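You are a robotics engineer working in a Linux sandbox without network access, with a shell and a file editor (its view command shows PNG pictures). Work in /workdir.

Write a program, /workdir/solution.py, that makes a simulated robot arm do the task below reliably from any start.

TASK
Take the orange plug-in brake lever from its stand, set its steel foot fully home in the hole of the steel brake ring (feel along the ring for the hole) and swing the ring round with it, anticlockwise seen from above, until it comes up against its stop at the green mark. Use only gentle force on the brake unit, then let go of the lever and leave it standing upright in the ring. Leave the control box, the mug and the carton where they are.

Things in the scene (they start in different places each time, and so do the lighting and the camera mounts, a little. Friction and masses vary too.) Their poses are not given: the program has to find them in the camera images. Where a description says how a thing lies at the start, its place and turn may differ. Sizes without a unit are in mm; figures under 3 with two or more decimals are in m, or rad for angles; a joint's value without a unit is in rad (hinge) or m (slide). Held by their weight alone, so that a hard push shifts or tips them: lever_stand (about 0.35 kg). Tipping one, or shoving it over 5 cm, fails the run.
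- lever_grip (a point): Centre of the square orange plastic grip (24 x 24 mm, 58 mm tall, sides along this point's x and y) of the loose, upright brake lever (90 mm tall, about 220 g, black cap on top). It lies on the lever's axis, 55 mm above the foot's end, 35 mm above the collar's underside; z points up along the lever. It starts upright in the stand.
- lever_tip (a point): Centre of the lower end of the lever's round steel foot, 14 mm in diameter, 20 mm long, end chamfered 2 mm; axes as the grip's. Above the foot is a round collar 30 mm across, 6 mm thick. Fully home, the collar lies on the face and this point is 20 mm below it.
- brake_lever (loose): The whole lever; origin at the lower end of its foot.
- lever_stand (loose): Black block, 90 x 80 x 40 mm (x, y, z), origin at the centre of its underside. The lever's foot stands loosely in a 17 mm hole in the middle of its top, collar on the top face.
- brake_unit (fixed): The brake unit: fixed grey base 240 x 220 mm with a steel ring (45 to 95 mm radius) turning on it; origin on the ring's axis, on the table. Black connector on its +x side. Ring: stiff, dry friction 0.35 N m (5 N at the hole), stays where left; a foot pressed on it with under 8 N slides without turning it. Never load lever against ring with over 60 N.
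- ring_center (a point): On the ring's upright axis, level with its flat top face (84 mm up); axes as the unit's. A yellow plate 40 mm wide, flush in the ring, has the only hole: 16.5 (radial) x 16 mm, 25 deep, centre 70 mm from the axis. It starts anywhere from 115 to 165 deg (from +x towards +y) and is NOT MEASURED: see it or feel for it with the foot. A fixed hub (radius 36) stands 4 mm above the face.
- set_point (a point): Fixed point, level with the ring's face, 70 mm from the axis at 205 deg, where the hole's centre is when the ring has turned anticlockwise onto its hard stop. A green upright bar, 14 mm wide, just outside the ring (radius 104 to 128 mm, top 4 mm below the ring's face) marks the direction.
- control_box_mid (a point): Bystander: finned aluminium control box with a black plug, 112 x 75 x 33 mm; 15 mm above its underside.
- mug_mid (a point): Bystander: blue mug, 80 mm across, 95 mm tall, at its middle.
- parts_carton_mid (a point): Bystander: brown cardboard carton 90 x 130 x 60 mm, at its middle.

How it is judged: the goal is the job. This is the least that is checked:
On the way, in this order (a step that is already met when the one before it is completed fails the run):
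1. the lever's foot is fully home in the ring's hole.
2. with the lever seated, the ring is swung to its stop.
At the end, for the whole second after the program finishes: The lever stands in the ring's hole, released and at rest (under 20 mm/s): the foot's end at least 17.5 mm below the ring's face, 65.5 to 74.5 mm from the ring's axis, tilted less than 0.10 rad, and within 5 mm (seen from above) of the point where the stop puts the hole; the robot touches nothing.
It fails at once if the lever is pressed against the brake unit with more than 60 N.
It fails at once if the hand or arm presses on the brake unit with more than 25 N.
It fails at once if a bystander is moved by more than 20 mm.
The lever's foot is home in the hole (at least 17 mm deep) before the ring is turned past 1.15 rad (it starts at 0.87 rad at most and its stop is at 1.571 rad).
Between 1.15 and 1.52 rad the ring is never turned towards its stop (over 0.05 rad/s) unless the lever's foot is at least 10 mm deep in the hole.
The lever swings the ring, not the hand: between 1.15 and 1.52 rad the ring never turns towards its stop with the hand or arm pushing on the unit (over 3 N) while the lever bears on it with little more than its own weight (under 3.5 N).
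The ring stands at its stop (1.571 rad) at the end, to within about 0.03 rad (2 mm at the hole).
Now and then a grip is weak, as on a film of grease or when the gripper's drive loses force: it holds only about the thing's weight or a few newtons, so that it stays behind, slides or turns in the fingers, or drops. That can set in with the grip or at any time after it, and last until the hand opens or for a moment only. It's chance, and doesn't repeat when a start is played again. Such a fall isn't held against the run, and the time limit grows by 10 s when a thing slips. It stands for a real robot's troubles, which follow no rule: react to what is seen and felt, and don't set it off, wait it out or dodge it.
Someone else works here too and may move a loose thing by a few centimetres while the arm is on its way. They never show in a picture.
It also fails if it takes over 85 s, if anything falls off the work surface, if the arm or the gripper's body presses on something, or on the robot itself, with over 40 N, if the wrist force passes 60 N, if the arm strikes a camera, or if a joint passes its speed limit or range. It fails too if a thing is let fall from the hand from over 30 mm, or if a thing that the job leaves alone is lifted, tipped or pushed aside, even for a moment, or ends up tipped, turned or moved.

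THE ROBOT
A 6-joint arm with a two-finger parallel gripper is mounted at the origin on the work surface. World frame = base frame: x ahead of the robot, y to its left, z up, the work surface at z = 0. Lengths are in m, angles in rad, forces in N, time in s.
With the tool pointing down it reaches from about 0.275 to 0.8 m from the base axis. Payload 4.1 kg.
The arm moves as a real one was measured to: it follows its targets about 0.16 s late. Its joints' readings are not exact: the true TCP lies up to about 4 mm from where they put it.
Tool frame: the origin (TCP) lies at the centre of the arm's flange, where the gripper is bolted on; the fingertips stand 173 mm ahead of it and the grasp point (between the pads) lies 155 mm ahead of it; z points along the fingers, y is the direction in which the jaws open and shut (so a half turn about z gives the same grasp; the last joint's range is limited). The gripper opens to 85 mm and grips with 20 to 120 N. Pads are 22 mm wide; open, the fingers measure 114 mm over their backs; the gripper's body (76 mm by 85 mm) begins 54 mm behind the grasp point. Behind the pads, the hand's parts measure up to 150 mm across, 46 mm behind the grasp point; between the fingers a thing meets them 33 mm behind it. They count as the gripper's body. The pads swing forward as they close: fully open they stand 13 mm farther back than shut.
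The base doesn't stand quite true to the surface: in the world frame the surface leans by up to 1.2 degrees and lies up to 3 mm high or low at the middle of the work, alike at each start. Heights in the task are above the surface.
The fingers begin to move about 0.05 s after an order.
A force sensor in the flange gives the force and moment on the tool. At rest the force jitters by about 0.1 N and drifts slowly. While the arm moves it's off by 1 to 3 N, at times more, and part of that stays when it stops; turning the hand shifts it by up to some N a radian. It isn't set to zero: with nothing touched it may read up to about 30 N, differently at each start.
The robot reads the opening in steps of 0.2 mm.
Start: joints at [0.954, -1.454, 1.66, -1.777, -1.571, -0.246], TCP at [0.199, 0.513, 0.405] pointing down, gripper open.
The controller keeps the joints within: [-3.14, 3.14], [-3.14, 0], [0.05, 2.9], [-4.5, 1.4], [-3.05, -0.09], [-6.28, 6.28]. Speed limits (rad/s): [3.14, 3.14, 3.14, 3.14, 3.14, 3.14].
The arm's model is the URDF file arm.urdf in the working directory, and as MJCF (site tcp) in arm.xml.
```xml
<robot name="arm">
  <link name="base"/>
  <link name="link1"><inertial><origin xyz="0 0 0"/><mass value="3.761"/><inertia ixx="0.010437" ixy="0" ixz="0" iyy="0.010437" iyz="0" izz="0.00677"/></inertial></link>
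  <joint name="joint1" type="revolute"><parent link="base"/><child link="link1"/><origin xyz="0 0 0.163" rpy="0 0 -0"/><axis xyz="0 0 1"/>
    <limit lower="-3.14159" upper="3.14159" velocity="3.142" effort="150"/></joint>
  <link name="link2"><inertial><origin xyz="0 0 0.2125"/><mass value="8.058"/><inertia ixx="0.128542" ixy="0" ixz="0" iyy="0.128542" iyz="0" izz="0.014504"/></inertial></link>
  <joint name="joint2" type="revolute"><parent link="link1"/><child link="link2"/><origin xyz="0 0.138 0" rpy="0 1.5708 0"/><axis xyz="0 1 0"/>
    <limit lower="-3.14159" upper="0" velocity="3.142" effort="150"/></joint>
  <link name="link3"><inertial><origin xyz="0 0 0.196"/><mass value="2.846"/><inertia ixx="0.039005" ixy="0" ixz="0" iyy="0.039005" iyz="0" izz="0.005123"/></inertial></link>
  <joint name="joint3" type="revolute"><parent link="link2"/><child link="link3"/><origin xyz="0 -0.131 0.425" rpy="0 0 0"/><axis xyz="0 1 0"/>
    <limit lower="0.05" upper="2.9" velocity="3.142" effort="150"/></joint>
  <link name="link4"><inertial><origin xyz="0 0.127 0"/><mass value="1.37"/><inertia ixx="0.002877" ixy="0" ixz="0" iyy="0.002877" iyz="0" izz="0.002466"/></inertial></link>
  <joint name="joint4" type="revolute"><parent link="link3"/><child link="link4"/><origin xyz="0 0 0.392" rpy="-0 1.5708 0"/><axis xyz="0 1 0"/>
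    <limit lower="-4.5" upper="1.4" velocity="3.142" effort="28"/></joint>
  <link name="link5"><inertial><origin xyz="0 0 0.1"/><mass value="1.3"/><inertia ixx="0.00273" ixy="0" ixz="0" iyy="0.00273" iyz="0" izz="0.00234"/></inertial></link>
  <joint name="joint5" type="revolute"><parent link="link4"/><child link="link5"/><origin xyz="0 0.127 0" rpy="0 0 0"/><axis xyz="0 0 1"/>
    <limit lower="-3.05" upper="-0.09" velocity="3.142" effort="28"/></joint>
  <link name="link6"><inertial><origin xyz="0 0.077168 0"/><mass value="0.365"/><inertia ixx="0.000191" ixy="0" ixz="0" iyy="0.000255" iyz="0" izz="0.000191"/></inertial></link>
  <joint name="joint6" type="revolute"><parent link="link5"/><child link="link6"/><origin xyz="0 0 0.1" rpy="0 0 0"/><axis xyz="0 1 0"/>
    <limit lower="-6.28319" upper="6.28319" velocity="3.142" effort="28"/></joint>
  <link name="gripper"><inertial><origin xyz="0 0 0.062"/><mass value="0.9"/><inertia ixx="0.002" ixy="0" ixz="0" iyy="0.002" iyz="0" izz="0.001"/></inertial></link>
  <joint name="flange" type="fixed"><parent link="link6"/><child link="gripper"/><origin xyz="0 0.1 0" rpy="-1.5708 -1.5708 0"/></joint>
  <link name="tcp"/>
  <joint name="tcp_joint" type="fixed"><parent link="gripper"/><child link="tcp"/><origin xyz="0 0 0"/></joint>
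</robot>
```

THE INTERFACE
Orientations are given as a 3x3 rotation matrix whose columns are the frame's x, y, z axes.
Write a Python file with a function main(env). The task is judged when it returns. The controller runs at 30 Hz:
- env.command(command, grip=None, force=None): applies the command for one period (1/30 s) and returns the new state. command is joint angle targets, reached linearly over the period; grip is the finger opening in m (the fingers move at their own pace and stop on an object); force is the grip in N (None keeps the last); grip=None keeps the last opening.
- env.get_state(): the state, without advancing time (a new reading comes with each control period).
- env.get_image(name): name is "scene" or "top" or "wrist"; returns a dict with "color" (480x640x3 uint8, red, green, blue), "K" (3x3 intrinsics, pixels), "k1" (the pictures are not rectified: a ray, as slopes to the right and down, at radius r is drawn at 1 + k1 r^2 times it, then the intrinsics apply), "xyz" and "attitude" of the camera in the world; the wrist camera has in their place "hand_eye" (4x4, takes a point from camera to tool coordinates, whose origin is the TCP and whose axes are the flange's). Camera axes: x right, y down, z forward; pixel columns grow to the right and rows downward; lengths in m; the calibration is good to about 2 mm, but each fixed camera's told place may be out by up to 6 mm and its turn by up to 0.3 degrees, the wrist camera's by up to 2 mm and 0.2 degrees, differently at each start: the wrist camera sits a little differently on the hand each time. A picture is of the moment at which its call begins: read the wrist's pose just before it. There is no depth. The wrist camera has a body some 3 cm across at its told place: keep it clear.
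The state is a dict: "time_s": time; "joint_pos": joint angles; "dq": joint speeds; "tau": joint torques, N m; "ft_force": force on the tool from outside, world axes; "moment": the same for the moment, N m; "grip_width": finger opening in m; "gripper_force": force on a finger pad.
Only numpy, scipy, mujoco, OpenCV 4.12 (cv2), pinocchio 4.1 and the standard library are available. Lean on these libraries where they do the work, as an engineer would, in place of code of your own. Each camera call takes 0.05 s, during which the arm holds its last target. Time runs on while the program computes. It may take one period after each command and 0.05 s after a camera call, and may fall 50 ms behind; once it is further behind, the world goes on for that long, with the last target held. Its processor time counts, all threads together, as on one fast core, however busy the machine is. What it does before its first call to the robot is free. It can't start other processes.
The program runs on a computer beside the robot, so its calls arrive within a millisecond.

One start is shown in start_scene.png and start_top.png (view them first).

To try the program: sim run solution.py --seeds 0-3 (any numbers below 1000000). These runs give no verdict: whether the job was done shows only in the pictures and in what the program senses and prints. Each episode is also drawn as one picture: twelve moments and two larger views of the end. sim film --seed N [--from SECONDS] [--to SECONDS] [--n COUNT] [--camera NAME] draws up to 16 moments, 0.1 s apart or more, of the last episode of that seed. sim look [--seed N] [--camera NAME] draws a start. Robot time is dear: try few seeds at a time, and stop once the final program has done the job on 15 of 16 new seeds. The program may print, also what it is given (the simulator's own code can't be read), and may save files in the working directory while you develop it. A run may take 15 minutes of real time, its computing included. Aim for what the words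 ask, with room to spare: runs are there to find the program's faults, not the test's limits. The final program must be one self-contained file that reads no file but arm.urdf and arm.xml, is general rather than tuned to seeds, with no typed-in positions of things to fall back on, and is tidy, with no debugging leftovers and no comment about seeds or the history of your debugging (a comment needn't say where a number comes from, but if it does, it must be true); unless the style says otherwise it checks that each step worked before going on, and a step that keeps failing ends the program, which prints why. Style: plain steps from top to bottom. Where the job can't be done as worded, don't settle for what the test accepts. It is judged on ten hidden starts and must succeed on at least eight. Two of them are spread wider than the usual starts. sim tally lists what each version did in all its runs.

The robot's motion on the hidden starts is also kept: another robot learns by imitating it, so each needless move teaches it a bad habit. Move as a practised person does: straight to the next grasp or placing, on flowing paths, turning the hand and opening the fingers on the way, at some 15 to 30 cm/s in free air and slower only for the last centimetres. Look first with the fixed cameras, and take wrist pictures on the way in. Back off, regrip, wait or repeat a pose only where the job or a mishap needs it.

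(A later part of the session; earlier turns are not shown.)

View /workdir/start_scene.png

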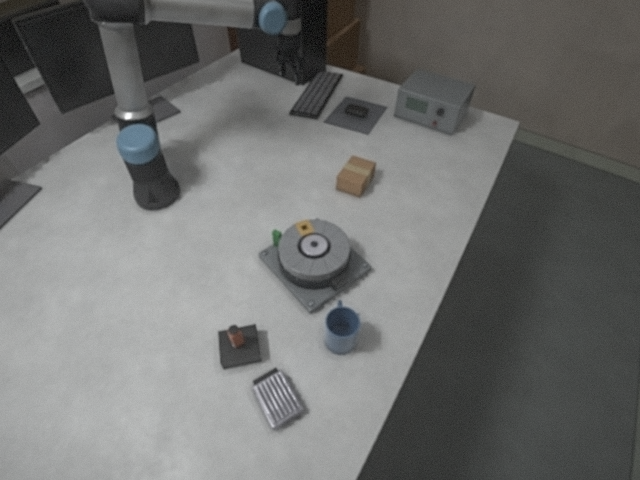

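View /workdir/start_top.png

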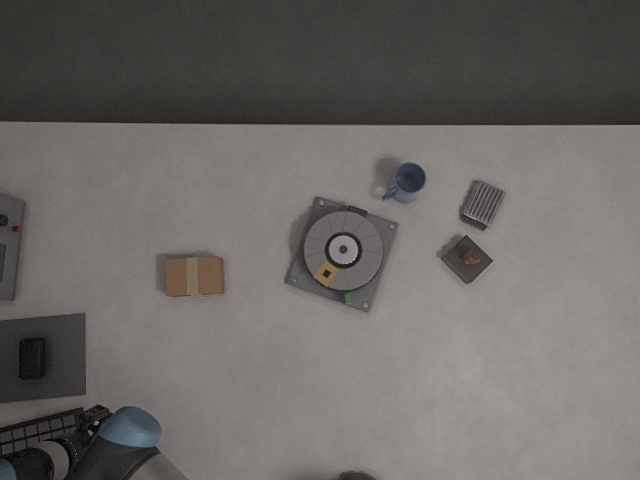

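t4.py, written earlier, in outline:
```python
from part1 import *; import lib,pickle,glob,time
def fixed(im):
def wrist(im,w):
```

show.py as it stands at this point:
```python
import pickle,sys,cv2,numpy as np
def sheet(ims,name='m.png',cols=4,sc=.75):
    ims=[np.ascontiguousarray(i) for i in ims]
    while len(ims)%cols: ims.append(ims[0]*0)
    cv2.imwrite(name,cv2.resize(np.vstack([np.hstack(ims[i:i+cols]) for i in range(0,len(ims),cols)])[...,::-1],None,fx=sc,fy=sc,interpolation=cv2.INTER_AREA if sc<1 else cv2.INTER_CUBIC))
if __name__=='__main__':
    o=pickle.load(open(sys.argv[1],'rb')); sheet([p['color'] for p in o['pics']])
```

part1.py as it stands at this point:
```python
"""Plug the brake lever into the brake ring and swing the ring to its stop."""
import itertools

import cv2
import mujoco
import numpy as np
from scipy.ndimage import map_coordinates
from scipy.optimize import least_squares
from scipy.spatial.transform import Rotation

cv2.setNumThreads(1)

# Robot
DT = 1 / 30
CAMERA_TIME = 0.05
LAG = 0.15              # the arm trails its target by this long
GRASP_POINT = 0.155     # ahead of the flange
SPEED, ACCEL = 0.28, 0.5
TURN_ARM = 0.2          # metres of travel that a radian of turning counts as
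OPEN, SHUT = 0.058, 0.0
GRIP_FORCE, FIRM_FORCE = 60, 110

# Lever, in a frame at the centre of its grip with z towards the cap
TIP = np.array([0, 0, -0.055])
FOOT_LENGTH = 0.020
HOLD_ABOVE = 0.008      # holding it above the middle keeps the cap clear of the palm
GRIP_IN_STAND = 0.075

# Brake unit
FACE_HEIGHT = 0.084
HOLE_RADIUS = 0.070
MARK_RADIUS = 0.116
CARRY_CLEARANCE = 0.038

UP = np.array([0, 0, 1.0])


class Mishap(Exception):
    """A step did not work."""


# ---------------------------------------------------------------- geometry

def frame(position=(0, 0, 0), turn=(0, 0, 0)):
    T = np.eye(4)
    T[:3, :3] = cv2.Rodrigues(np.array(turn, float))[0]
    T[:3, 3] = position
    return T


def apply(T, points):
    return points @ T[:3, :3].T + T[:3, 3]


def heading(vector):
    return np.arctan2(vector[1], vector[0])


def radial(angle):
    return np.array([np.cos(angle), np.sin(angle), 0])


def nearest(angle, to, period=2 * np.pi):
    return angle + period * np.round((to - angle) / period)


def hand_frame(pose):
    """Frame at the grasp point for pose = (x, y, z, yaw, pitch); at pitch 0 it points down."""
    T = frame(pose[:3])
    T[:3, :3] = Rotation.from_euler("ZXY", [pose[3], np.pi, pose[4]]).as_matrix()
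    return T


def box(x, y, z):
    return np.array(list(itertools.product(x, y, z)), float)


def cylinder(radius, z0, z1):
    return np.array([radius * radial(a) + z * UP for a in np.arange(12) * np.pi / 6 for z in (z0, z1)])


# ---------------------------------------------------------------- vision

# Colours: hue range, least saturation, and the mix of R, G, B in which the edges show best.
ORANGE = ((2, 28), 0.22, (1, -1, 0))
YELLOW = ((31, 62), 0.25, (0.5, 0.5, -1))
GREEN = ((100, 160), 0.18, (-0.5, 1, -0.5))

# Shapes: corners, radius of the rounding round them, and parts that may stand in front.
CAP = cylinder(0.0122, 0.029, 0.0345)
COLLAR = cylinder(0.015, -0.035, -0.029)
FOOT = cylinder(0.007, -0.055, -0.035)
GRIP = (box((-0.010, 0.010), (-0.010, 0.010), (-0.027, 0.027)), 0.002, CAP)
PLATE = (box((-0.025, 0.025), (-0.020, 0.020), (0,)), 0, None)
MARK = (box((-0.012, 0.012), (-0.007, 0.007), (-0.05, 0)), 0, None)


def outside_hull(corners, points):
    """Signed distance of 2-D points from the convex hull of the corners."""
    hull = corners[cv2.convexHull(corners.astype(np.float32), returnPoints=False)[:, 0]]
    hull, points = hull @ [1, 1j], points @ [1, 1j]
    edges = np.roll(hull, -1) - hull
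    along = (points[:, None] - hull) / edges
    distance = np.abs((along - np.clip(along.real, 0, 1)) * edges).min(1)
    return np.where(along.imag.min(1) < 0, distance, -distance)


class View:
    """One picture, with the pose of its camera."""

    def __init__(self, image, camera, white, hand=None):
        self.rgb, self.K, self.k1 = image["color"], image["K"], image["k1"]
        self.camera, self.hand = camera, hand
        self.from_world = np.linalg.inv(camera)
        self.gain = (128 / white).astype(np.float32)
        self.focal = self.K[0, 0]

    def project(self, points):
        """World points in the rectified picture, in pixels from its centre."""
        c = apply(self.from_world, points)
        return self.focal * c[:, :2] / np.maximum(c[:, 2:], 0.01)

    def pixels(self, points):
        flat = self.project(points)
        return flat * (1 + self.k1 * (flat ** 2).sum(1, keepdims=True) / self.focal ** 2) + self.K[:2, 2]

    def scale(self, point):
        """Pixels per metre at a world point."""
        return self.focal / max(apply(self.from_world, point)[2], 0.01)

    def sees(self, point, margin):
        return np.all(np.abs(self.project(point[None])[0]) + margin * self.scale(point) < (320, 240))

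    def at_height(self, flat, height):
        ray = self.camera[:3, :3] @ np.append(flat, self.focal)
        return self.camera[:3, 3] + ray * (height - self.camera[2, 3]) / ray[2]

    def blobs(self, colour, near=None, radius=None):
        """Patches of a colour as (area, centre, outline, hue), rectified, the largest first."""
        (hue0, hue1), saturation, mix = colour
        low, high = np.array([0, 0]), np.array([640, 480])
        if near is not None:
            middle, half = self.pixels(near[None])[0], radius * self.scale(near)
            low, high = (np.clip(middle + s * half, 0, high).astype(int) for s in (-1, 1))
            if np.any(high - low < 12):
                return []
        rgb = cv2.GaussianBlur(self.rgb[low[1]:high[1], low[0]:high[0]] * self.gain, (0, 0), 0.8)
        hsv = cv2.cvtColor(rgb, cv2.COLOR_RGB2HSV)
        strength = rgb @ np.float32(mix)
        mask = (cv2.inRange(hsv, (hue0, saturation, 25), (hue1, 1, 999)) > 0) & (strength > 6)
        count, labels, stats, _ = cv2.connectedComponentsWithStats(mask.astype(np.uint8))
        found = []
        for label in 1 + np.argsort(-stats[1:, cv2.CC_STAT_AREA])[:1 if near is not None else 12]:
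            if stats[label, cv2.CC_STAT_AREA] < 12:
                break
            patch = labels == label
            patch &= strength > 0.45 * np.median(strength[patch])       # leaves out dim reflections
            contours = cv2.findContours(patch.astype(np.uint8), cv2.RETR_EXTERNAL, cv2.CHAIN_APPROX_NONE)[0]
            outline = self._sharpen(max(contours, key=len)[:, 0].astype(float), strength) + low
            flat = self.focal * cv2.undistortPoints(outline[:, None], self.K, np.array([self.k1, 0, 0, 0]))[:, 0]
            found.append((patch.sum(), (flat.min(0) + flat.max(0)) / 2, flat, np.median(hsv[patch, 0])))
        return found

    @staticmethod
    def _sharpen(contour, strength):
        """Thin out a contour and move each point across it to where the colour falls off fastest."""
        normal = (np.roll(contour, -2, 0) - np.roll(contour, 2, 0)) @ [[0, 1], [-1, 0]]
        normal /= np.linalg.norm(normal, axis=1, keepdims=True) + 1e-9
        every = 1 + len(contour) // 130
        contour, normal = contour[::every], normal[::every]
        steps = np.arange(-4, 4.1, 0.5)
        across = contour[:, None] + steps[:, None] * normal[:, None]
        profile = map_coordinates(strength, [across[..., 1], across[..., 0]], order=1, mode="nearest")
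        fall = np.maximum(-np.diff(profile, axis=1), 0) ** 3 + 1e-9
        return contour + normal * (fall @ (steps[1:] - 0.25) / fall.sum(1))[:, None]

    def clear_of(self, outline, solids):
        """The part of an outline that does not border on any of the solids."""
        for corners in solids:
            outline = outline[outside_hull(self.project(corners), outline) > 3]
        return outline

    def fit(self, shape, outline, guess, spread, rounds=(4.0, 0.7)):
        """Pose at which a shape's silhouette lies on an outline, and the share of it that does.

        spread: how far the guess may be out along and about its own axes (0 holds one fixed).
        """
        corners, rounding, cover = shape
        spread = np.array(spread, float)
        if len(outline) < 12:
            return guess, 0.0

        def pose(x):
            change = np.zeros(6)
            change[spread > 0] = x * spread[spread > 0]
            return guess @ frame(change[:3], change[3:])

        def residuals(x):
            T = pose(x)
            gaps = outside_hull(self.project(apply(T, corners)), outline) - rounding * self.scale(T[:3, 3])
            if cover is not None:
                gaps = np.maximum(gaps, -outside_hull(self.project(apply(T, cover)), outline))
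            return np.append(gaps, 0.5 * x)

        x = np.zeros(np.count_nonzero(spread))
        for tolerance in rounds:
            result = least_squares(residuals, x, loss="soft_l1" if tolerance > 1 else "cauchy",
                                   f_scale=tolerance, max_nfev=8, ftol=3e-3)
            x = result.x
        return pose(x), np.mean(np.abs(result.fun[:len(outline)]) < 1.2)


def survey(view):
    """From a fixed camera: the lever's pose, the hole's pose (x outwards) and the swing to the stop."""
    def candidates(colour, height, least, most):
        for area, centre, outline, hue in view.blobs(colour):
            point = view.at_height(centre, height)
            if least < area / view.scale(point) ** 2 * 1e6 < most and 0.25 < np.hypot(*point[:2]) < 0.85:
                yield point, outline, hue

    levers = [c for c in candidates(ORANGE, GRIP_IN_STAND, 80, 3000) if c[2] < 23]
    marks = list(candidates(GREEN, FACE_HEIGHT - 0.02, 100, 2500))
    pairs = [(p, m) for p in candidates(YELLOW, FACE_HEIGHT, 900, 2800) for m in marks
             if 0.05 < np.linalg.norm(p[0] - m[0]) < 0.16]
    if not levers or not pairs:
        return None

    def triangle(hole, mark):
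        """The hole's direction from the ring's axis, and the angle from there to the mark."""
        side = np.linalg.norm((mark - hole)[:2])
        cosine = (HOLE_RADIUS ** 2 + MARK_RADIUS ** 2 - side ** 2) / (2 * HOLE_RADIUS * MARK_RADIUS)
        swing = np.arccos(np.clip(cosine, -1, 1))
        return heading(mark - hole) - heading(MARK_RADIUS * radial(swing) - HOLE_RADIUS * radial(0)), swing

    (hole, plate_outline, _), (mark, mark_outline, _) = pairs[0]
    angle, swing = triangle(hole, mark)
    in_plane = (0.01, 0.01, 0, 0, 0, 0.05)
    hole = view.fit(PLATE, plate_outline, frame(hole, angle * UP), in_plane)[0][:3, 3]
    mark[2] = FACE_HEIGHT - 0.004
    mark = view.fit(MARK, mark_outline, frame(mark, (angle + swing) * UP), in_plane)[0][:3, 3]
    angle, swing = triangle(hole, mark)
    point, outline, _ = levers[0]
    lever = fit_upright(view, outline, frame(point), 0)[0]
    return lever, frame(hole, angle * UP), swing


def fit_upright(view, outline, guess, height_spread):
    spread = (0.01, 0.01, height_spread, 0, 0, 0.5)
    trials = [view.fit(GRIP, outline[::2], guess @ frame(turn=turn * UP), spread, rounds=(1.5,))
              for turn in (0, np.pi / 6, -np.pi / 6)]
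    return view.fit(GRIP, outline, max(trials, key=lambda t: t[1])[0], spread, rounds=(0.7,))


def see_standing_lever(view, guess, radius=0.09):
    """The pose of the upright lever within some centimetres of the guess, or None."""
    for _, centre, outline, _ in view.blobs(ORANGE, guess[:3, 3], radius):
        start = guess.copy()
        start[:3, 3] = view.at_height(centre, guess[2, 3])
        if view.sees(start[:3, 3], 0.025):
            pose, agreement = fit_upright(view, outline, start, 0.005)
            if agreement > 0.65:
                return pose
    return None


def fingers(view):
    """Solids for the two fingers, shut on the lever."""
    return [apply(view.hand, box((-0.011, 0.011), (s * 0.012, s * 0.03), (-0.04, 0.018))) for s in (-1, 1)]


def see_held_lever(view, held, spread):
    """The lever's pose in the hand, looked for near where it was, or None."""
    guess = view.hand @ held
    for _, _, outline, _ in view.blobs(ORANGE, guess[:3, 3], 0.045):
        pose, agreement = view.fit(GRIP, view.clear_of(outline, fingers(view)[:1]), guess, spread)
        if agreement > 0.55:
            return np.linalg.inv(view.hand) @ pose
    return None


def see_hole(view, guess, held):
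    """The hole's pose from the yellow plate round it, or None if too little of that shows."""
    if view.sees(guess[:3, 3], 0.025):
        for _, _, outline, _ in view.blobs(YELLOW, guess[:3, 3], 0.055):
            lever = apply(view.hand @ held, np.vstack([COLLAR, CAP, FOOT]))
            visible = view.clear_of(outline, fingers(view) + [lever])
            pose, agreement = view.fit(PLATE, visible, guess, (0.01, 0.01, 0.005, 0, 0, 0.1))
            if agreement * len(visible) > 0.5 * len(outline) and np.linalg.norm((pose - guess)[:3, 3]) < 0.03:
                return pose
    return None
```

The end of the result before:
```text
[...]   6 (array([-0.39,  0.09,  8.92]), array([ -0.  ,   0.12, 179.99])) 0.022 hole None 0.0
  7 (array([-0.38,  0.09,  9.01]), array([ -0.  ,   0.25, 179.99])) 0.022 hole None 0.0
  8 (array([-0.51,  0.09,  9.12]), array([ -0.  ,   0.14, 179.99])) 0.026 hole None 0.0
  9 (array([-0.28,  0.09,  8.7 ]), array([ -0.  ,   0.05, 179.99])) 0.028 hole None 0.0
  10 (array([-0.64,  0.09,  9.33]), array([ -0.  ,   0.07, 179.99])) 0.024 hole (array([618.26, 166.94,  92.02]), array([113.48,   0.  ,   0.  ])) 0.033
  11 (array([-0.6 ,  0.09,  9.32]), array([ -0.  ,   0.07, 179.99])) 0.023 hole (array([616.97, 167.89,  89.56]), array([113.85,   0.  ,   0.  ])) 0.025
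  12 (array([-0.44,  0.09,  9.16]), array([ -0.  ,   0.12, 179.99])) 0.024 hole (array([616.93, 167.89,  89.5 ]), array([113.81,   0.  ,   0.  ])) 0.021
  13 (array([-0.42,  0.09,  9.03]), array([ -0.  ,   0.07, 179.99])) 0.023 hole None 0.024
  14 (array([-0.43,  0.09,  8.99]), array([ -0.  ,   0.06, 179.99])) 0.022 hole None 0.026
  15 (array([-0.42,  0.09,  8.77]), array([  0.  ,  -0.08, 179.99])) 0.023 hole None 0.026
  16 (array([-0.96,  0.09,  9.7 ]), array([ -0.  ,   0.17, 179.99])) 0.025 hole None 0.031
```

```bash
cd /workdir; python3 - <<'E'
s=open('part1.py').read()
a=s.index('def outside_hull'); b=s.index('class View')
s=s[:a]+'''def outside_hull(corners, points):
    """Signed distance of 2-D points from the corners' convex hull, and its gradient by the corners."""
    first = cv2.convexHull(corners.astype(np.float32), returnPoints=False)[:, 0]
    second = np.roll(first, -1)
    flat, rows = corners @ [1, 1j], np.arange(len(points))
    edges = flat[second] - flat[first]
    along = ((points @ [1, 1j])[:, None] - flat[first]) / edges
    share = np.clip(along.real, 0, 1)
    offsets = (along - share) * edges
    edge = np.abs(offsets).argmin(1)
    offset, share = offsets[rows, edge], share[rows, edge]
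    sign = np.where(along.imag.min(1) < 0, 1, -1)
    inwards = -sign * offset / (np.abs(offset) + 1e-12)
    gradient = np.zeros((len(points), len(corners)), complex)
    gradient[rows, first[edge]] = (1 - share) * inwards
    gradient[rows, second[edge]] = share * inwards
    return sign * np.abs(offset), gradient.view(float)


'''+s[b:]
a=s.index('    def fit(self'); b=s.index('def survey')
s=s[:a]+'''    def _gaps(self, corners, pose, outline):
        """How far outline points lie outside a solid's silhouette, and the Jacobian by its pose."""
        to_camera = self.from_world @ pose
        c = apply(to_camera, corners)
        flat = c[:, :2] / c[:, 2:]
        motion = np.zeros((len(corners), 3, 6))
        motion[:, :, :3] = np.eye(3)
        motion[:, [1, 2, 0], [5, 3, 4]], motion[:, [2, 0, 1], [4, 5, 3]] = corners, -corners
        motion = to_camera[:3, :3] @ motion
        motion = (motion[:, :2] - flat[:, :, None] * motion[:, 2:]) * self.focal / c[:, 2:, None]
        gaps, gradient = outside_hull(self.focal * flat, outline)
        return gaps, gradient @ motion.reshape(-1, 6)

    def fit(self, shape, outline, guess, spread, tolerances=COARSE + FINE):
        """Pose at which a shape's silhouette lies on an outline, and the share of it that does.

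        spread: how far the guess may be out along and about its own axes (0 holds one fixed).
        One robust Gauss-Newton step is made for each of the tolerances, which are in pixels.
        """
        if len(outline) < 12:
            return guess, 0.0
        corners, rounding, cover = shape
        pose, x = guess, np.zeros(6)
        for tolerance in tolerances:
            gaps, J = self._gaps(corners, pose, outline)
            gaps -= rounding * self.scale(pose[:3, 3])
            if cover is not None:
                cover_gaps, cover_J = self._gaps(cover, pose, outline)
                covered = -cover_gaps > gaps
                gaps[covered], J[covered] = -cover_gaps[covered], -cover_J[covered]
            J *= spread
            weighted = J.T / (1 + (gaps / tolerance) ** 2)
            step = -np.linalg.solve(weighted @ J + np.eye(6), weighted @ gaps + x)
            x += step
            pose = pose @ frame(*np.split(step * spread, 2))
        return pose, np.mean(np.abs(gaps) < 1.2)


'''+s[b:]
s=s.replace('corners), outline) > 3]','corners), outline)[0] > 3]').replace('from scipy.optimize import least_squares\n','')
s=s.replace('''0)), 0, None)


def outside''','''0)), 0, None)

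COARSE, FINE = (12, 8, 5, 3, 2), (1.5, 1, 0.7, 0.7, 0.7)


def outside''')
s=s.replace('rounds=(1.5,))','COARSE)').replace('rounds=(0.7,))','FINE)')
open('part1.py','w').write(s)
E
python3 t4.py; for z in 0.0001 0.02; do sed -i "s/(-0.007, 0.007), (-0.0[0-9]*, 0))/(-0.007, 0.007), (-$z, 0))/" part1.py; echo $z; python3 t4.py | grep -E '^(top|scene)'; done
```

```text
scene None 0.199
top ((array([ 545.42, -267.13,   75.  ]), array([-28.61,   0.  ,   0.  ])), (array([549.76,  78.79,  84.  ]), array([126.1,   0. ,   0. ])), np.float64(1.0423957920605473)) 0.114
 L 10 (array([ 541.64, -269.28,   79.16]), array([-29.27,   0.  ,   0.  ])) 0.028
 L 11 (array([ 541.12, -269.76,   75.86]), array([-28.,   0.,   0.])) 0.03
 L 12 (array([ 541.2 , -269.65,   75.12]), array([-26.77,   0.  ,   0.  ])) 0.044
 L 13 (array([ 541.01, -269.98,   75.74]), array([-25.9,   0. ,   0. ])) 0.05
 L 14 (array([ 540.21, -270.6 ,   75.17]), array([-30.62,   0.  ,   0.  ])) 0.055
 L 15 (array([ 539.88, -270.82,   75.37]), array([-30.56,   0.  ,   0.  ])) 0.046
scene ((array([ 621.82, -223.23,   75.  ]), array([22.68,  0.  ,  0.  ])), (array([533.86, 202.21,  84.  ]), array([179.41,   0.  ,   0.  ])), np.float64(0.7749714526075232)) 0.141
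top ((array([ 616.61, -215.75,   75.  ]), array([-13.18,   0.  ,   0.  ])), (array([528.66, 208.63,  84.  ]), array([-177.9,    0. ,    0. ])), np.float64(0.7251645192557649)) 0.129
 L 10 (array([ 620.82, -225.64,   77.35]), array([-19.03,   0.  ,   0.  ])) 0.036
 L 11 (array([ 621.02, -225.63,   74.51]), array([-16.18,   0.  ,   0.  ])) 0.039
 L 12 (array([ 621.03, -225.63,   74.52]), array([-15.87,   0.  ,   0.  ])) 0.04
 L 13 (array([ 621.22, -225.75,   76.12]), array([-15.11,   0.  ,   0.  ])) 0.044
 L 14 (array([ 621.13, -225.95,   76.1 ]), array([-15.47,   0.  ,   0.  ])) 0.049
 L 15 (array([ 620.93, -226.06,   75.97]), array([-15.04,   0.  ,   0.  ])) 0.051
scene ((array([ 531.04, -257.13,   75.  ]), array([-21.5,   0. ,   0. ])), (array([521.69, 188.16,  84.  ]), array([162.81,   0.  ,   0.  ])), np.float64(0.8090824161063211)) 0.127
top ((array([ 533.48, -262.82,   75.  ]), array([-38.,   0.,   0.])), (array([522.76, 184.29,  84.  ]), array([163.71,   0.  ,   0.  ])), np.float64(0.7837481052045968)) 0.147
 L 1 (array([ 532.32, -260.37,   76.71]), array([-42.86,   0.  ,   0.  ])) 0.038
 L 2 (array([ 532.3 , -259.87,   76.03]), array([-40.09,   0.  ,   0.  ])) 0.043
 L 3 (array([ 532.28, -260.03,   76.56]), array([-38.39,   0.  ,   0.  ])) 0.048
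(array([-0.35,  0.35,  8.33]), array([  0.  ,  -0.03, 180.  ]))
(array([-0.26,  0.13,  8.4 ]), array([  0.  ,  -0.03, 180.  ]))
  4 (array([-0.27,  0.13,  8.47]), array([ -0.  ,   0.03, 180.  ])) 0.024 hole None 0.0
  5 (array([-0.28,  0.13,  8.56]), array([ -0.  ,   0.12, 180.  ])) 0.024 hole None 0.001
  6 (array([-0.3 ,  0.13,  8.84]), array([ -0.  ,   0.29, 180.  ])) 0.025 hole None 0.0
  7 (array([-0.41,  0.13,  9.1 ]), array([ -0.  ,   0.28, 180.  ])) 0.027 hole None 0.001
  8 (array([-0.42,  0.13,  9.1 ]), array([ -0.  ,   0.28, 180.  ])) 0.023 hole None 0.001
  9 (array([-0.57,  0.13,  9.33]), array([ -0.  ,   0.38, 180.  ])) 0.024 hole None 0.001
  10 (array([-0.75,  0.13,  9.65]), array([ -0.  ,   0.41, 180.  ])) 0.025 hole (array([526.49, 186.65,  91.85]), array([162.17,   0.  ,   0.  ])) 0.019
  11 (array([-0.5 ,  0.13,  9.18]), array([ -0.  ,   0.34, 180.  ])) 0.026 hole (array([525.31, 187.11,  90.89]), array([162.13,   0.  ,   0.  ])) 0.018
  12 (array([-0.52,  0.13,  9.21]), array([ -0.  ,   0.37, 180.  ])) 0.024 hole (array([525.34, 187.14,  90.78]), array([162.09,   0.  ,   0.  ])) 0.02
  13 (array([-0.57,  0.13,  9.25]), array([ -0.  ,   0.31, 180.  ])) 0.026 hole None 0.021
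  14 (array([-0.72,  0.13,  9.49]), array([ -0.  ,   0.35, 180.  ])) 0.027 hole None 0.02
  15 (array([-0.8 ,  0.13,  9.38]), array([ -0.  ,   0.17, 180.  ])) 0.027 hole None 0.023
  16 (array([-0.38,  0.13,  8.93]), array([ -0.  ,   0.49, 180.  ])) 0.028 hole None 0.023
scene ((array([468.08, -99.85,  75.  ]), array([-35.95,   0.  ,   0.  ])), (array([612.07, 173.69,  84.  ]), array([116.51,   0.  ,   0.  ])), np.float64(1.2784527828622472)) 0.159
top ((array([ 477.52, -103.9 ,   75.  ]), array([-37.67,   0.  ,   0.  ])), (array([621.84, 168.93,  84.  ]), array([115.12,   0.  ,   0.  ])), np.float64(1.2890650177136305)) 0.138
 L 1 (array([ 471.3 , -107.54,   78.93]), array([-42.11,   0.  ,   0.  ])) 0.05
 L 2 (array([ 471.16, -106.53,   76.61]), array([-40.28,   0.  ,   0.  ])) 0.05
 L 3 (array([ 471.41, -106.58,   77.78]), array([-39.27,   0.  ,   0.  ])) 0.03
(array([-0.59,  0.23,  8.79]), array([  0.  ,  -0.03, 179.99]))
(array([-0.4 ,  0.12,  8.71]), array([  0.  ,  -0.03, 179.99]))
  4 (array([-0.4 ,  0.12,  8.75]), array([ -0.  ,   0.04, 179.99])) 0.023 hole None 0.001
  5 (array([-0.47,  0.12,  8.93]), array([ -0.  ,   0.08, 179.99])) 0.024 hole None 0.001
  6 (array([-0.43,  0.12,  9.  ]), array([ -0.  ,   0.14, 179.99])) 0.024 hole None 0.001
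  7 (array([-0.43,  0.12,  9.09]), array([ -0.  ,   0.27, 179.99])) 0.024 hole None 0.001
  8 (array([-0.55,  0.12,  9.2 ]), array([ -0.  ,   0.16, 179.99])) 0.019 hole None 0.001
  9 (array([-0.32,  0.12,  8.77]), array([ -0.  ,   0.08, 179.99])) 0.021 hole None 0.001
  10 (array([-0.68,  0.12,  9.4 ]), array([ -0.  ,   0.09, 179.99])) 0.021 hole (array([618.05, 167.91,  90.17]), array([113.58,   0.  ,   0.  ])) 0.014
  11 (array([-0.63,  0.12,  9.38]), array([ -0.  ,   0.09, 179.99])) 0.022 hole (array([616.97, 167.89,  89.55]), array([113.85,   0.  ,   0.  ])) 0.013
  12 (array([-0.49,  0.12,  9.24]), array([ -0.  ,   0.14, 179.99])) 0.022 hole (array([616.94, 167.88,  89.5 ]), array([113.81,   0.  ,   0.  ])) 0.015
  13 (array([-0.45,  0.12,  9.08]), array([ -0.  ,   0.09, 179.99])) 0.021 hole None 0.014
  14 (array([-0.46,  0.12,  9.05]), array([ -0.  ,   0.08, 179.99])) 0.021 hole None 0.015
  15 (array([-0.46,  0.12,  8.83]), array([  0.  ,  -0.06, 179.99])) 0.02 hole None 0.021
  16 (array([-1.02,  0.12,  9.83]), array([ -0.  ,   0.19, 179.99])) 0.024 hole None 0.02
0.0001
scene None 0.11
top ((array([ 545.42, -267.13,   75.  ]), array([-28.61,   0.  ,   0.  ])), (array([549.76,  78.79,  84.  ]), array([126.24,   0.  ,   0.  ])), np.float64(1.0353671597914214)) 0.129
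scene ((array([ 621.82, -223.23,   75.  ]), array([22.68,  0.  ,  0.  ])), (array([533.86, 202.21,  84.  ]), array([172.45,   0.  ,   0.  ])), np.float64(1.0698672872469825)) 0.146
top ((array([ 616.61, -215.75,   75.  ]), array([-13.18,   0.  ,   0.  ])), (array([528.66, 208.63,  84.  ]), array([-179.83,    0.  ,    0.  ])), np.float64(0.7431996635896111)) 0.132
scene ((array([ 531.04, -257.13,   75.  ]), array([-21.5,   0. ,   0. ])), (array([521.69, 188.16,  84.  ]), array([162.45,   0.  ,   0.  ])), np.float64(1.0190298777417828)) 0.125
top ((array([ 533.48, -262.82,   75.  ]), array([-38.,   0.,   0.])), (array([522.76, 184.29,  84.  ]), array([162.83,   0.  ,   0.  ])), np.float64(0.7968764182503967)) 0.146
scene ((array([468.08, -99.85,  75.  ]), array([-35.95,   0.  ,   0.  ])), (array([612.07, 173.69,  84.  ]), array([119.91,   0.  ,   0.  ])), np.float64(1.4115196100134964)) 0.095
top ((array([ 477.52, -103.9 ,   75.  ]), array([-37.67,   0.  ,   0.  ])), (array([621.84, 168.93,  84.  ]), array([114.05,   0.  ,   0.  ])), np.float64(1.3041921331235509)) 0.115
0.02
scene None 0.092
top ((array([ 545.42, -267.13,   75.  ]), array([-28.61,   0.  ,   0.  ])), (array([549.76,  78.79,  84.  ]), array([126.17,   0.  ,   0.  ])), np.float64(1.0389331599511555)) 0.091
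scene ((array([ 621.82, -223.23,   75.  ]), array([22.68,  0.  ,  0.  ])), (array([533.86, 202.21,  84.  ]), array([175.72,   0.  ,   0.  ])), np.float64(0.9576741274760627)) 0.083
top ((array([ 616.61, -215.75,   75.  ]), array([-13.18,   0.  ,   0.  ])), (array([528.66, 208.63,  84.  ]), array([-178.68,    0.  ,    0.  ])), np.float64(0.7320633042324192)) 0.108
scene ((array([ 531.04, -257.13,   75.  ]), array([-21.5,   0. ,   0. ])), (array([521.69, 188.16,  84.  ]), array([163.27,   0.  ,   0.  ])), np.float64(0.9400757688128648)) 0.128
top ((array([ 533.48, -262.82,   75.  ]), array([-38.,   0.,   0.])), (array([522.76, 184.29,  84.  ]), array([163.25,   0.  ,   0.  ])), np.float64(0.790207614283249)) 0.148
scene ((array([468.08, -99.85,  75.  ]), array([-35.95,   0.  ,   0.  ])), (array([612.07, 173.69,  84.  ]), array([117.05,   0.  ,   0.  ])), np.float64(1.3723481842055314)) 0.093
top ((array([ 477.52, -103.9 ,   75.  ]), array([-37.67,   0.  ,   0.  ])), (array([621.84, 168.93,  84.  ]), array([114.58,   0.  ,   0.  ])), np.float64(1.296489338861965)) 0.079
```

```bash
cd /workdir; sed -i "s/(-0.007, 0.007), (-0.0[0-9]*, 0))/(-0.007, 0.007), (0,))/; s/candidates(GREEN, FACE_HEIGHT - 0.02/candidates(GREEN, FACE_HEIGHT - 0.004/; /    mark\[2\] = FACE_HEIGHT/d" part1.py; cat > t5.py <<'E'
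from t4 import *; from show import sheet
ims=[]
def draw(v,pose,outs,shape=GRIP,half=100,z=3):
    u=v.pixels(pose[None,:3,3])[0].astype(int)-half
    I=cv2.resize(cv2.copyMakeBorder(v.rgb,400,400,400,400,0)[400+u[1]:400+u[1]+2*half,400+u[0]:400+u[0]+2*half],None,fx=z,fy=z)
    for o in outs:
        o=o*(1+v.k1*(o**2).sum(1,keepdims=True)/v.focal**2)+v.K[:2,2]
        for q in o: cv2.circle(I,tuple(((q-u+.5)*z).astype(int)),1,(0,255,0))
    for S in (shape[0],shape[2]):
        if S is not None: cv2.polylines(I,[cv2.convexHull(((v.pixels(apply(pose,S))-u+.5)*z).astype(np.int32))],True,(255,255,255))
    return I
if __name__=='__main__':
  for f in sorted(glob.glob('d/p1*')):
    o=pickle.load(open(f,'rb')); L,H,sw=survey(fixed(o['top'])); w=np.median(o['pics'][1]['color'][:300:6,::6].reshape(-1,3),0)
    for i in (10,14,15):
        v=wrist(o['pics'][i],w); L=see_standing_lever(v,L); b=v.blobs(ORANGE,L[:3,3],.09)[0]; ims.append(draw(v,L,[b[2]]))
        print(d(L),[ (d(r[0])[1][0].round(1),r[1].round(2)) for r in [v.fit(GRIP,b[2],L@frame(turn=t*UP),(.01,.01,.005,0,0,.5)) for t in (0,.1,.2,-.1)]])
  sheet(ims,'m2.png',3,1)
E
python3 t5.py
```

View /workdir/m2.png

```text
(array([ 541.64, -269.28,   79.16]), array([-29.27,   0.  ,   0.  ])) [(np.float64(-29.7), np.float64(0.67)), (np.float64(-29.7), np.float64(0.67)), (np.float64(-29.7), np.float64(0.67)), (np.float64(-29.7), np.float64(0.67))]
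(array([ 540.23, -270.61,   75.22]), array([-30.79,   0.  ,   0.  ])) [(np.float64(-28.8), np.float64(0.7)), (np.float64(-26.5), np.float64(0.62)), (np.float64(-24.9), np.float64(0.63)), (np.float64(-30.5), np.float64(0.75))]
(array([ 539.88, -270.82,   75.37]), array([-30.56,   0.  ,   0.  ])) [(np.float64(-27.5), np.float64(0.63)), (np.float64(-25.4), np.float64(0.6)), (np.float64(-24.3), np.float64(0.61)), (np.float64(-29.0), np.float64(0.67))]
(array([ 620.82, -225.64,   77.35]), array([-19.03,   0.  ,   0.  ])) [(np.float64(-19.2), np.float64(0.74)), (np.float64(-19.2), np.float64(0.74)), (np.float64(-19.2), np.float64(0.74)), (np.float64(-19.2), np.float64(0.74))]
(array([ 621.3 , -225.86,   76.56]), array([-14.81,   0.  ,   0.  ])) [(np.float64(-15.4), np.float64(0.73)), (np.float64(-14.8), np.float64(0.77)), (np.float64(-14.8), np.float64(0.77)), (np.float64(-15.4), np.float64(0.73))]
(array([ 620.93, -226.06,   75.98]), array([-15.04,   0.  ,   0.  ])) [(np.float64(-15.0), np.float64(0.67)), (np.float64(-15.0), np.float64(0.67)), (np.float64(-14.5), np.float64(0.71)), (np.float64(-15.1), np.float64(0.66))]
```

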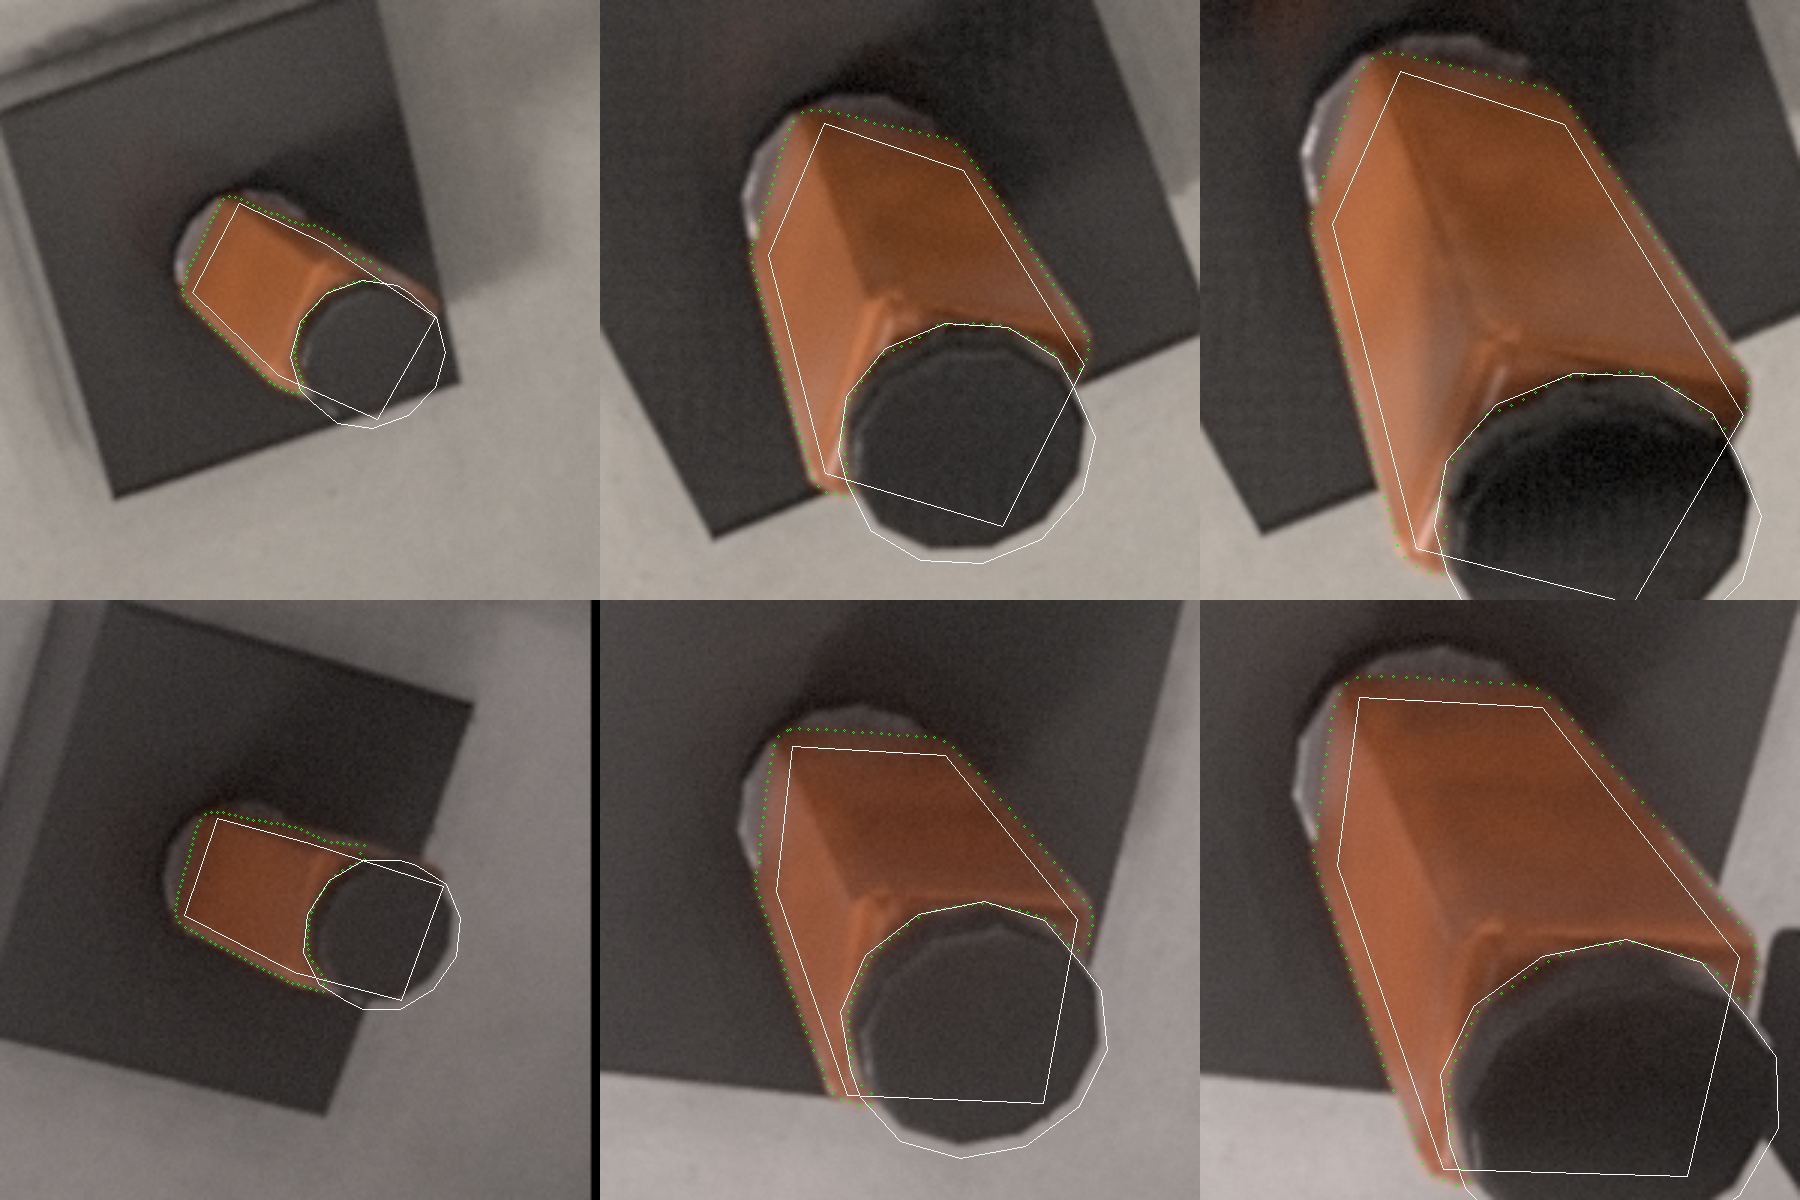

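```bash
cd /workdir; sed -i 's|np.arange(12) \* np.pi / 6|np.arange(20) * np.pi / 10|' part1.py; cat > t6.py <<'E'
from t4 import *
D=[]
for f in sorted(glob.glob('d/p[12]*')):
    o=pickle.load(open(f,'rb')); L,H,sw=survey(fixed(o['top'])); w=np.median(o['pics'][1]['color'][:300:6,::6].reshape(-1,3),0)
    for i in ((11,13,14,15) if 'p1' in f else (1,2,3)):
        v=wrist(o['pics'][i],w); L=see_standing_lever(v,L); D.append((v,v.blobs(ORANGE,L[:3,3],.09)[0][2],L))
for r in (.011,.0113,.0116,.0119):
  for rr in (.0015,.002,.0025):
    G=(box((-.012+rr,.012-rr),(-.012+rr,.012-rr),(-.029+rr,.029-rr)),rr,cylinder(r,.029,.0345))
    R=[v.fit(G,b,L,(.01,.01,.005,0,0,.5)) for v,b,L in D]
    print(r,rr,np.mean([a for _,a in R]).round(2),np.array([d(T)[1][0] for T,_ in R]).round(0),np.array([T[2,3]*1000 for T,_ in R]).round(0))
E
python3 t6.py
```

```text
0.011 0.0015 0.79 [-25. -26. -25. -25. -15. -15. -15. -15. -38. -40. -40.  52.  50.  50.] [72. 72. 72. 73. 72. 72. 73. 73. 72. 73. 73. 74. 75. 75.]
0.011 0.002 0.8 [-26. -26. -26. -26. -16. -16. -16. -16. -38. -40. -41.  52.  50.  49.] [75. 74. 74. 75. 74. 74. 74. 75. 75. 74. 74. 76. 76. 75.]
0.011 0.0025 0.8 [-26. -26. -26. -26. -16. -16. -16. -16. -39. -41. -41.  52.  50.  49.] [77. 76. 76. 76. 76. 76. 76. 76. 77. 75. 75. 78. 77. 76.]
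0.0113 0.0015 0.82 [-26. -26. -25. -25. -16. -16. -16. -16. -38. -40. -39.  52.  50.  50.] [72. 72. 73. 73. 72. 73. 73. 74. 72. 73. 74. 74. 75. 75.]
0.0113 0.002 0.84 [-26. -26. -26. -26. -16. -16. -16. -16. -38. -40. -40.  52.  50.  50.] [75. 74. 74. 75. 74. 75. 75. 75. 74. 74. 75. 76. 76. 76.]
0.0113 0.0025 0.84 [-26. -26. -26. -26. -16. -16. -17. -17. -39. -41. -41.  52.  50.  49.] [77. 76. 76. 76. 76. 77. 76. 76. 77. 75. 75. 79. 77. 76.]
0.0116 0.0015 0.8 [-26. -26. -25. -26. -16. -16. -16. -15. -38. -40. -39.  52.  50.  51.] [72. 72. 73. 73. 72. 73. 73. 75. 73. 73. 75. 75. 75. 76.]
0.0116 0.002 0.84 [-26. -26. -26. -26. -16. -16. -16. -15. -38. -41. -39.  52.  50.  50.] [75. 74. 74. 75. 74. 75. 75. 75. 75. 74. 75. 77. 76. 77.]
0.0116 0.0025 0.85 [-26. -26. -26. -26. -16. -16. -16. -16. -40. -41. -40.  52.  50.  50.] [77. 76. 76. 76. 76. 76. 77. 77. 77. 75. 76. 80. 77. 77.]
0.0119 0.0015 0.76 [-27. -26. -28. -27. -16. -16. -15. -14. -38. -39. -38.  50.  50.  51.] [73. 72. 73. 74. 72. 73. 75. 75. 74. 75. 76. 76. 75. 77.]
0.0119 0.002 0.79 [-27. -27. -27. -27. -16. -16. -15. -15. -38. -39. -39.  51.  50.  51.] [76. 75. 75. 76. 74. 75. 76. 76. 77. 76. 76. 78. 77. 77.]
0.0119 0.0025 0.81 [-27. -27. -27. -27. -16. -16. -16. -16. -37. -41. -39.  51.  50.  50.] [78. 77. 77. 77. 77. 77. 77. 77. 79. 76. 77. 81. 78. 78.]
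```

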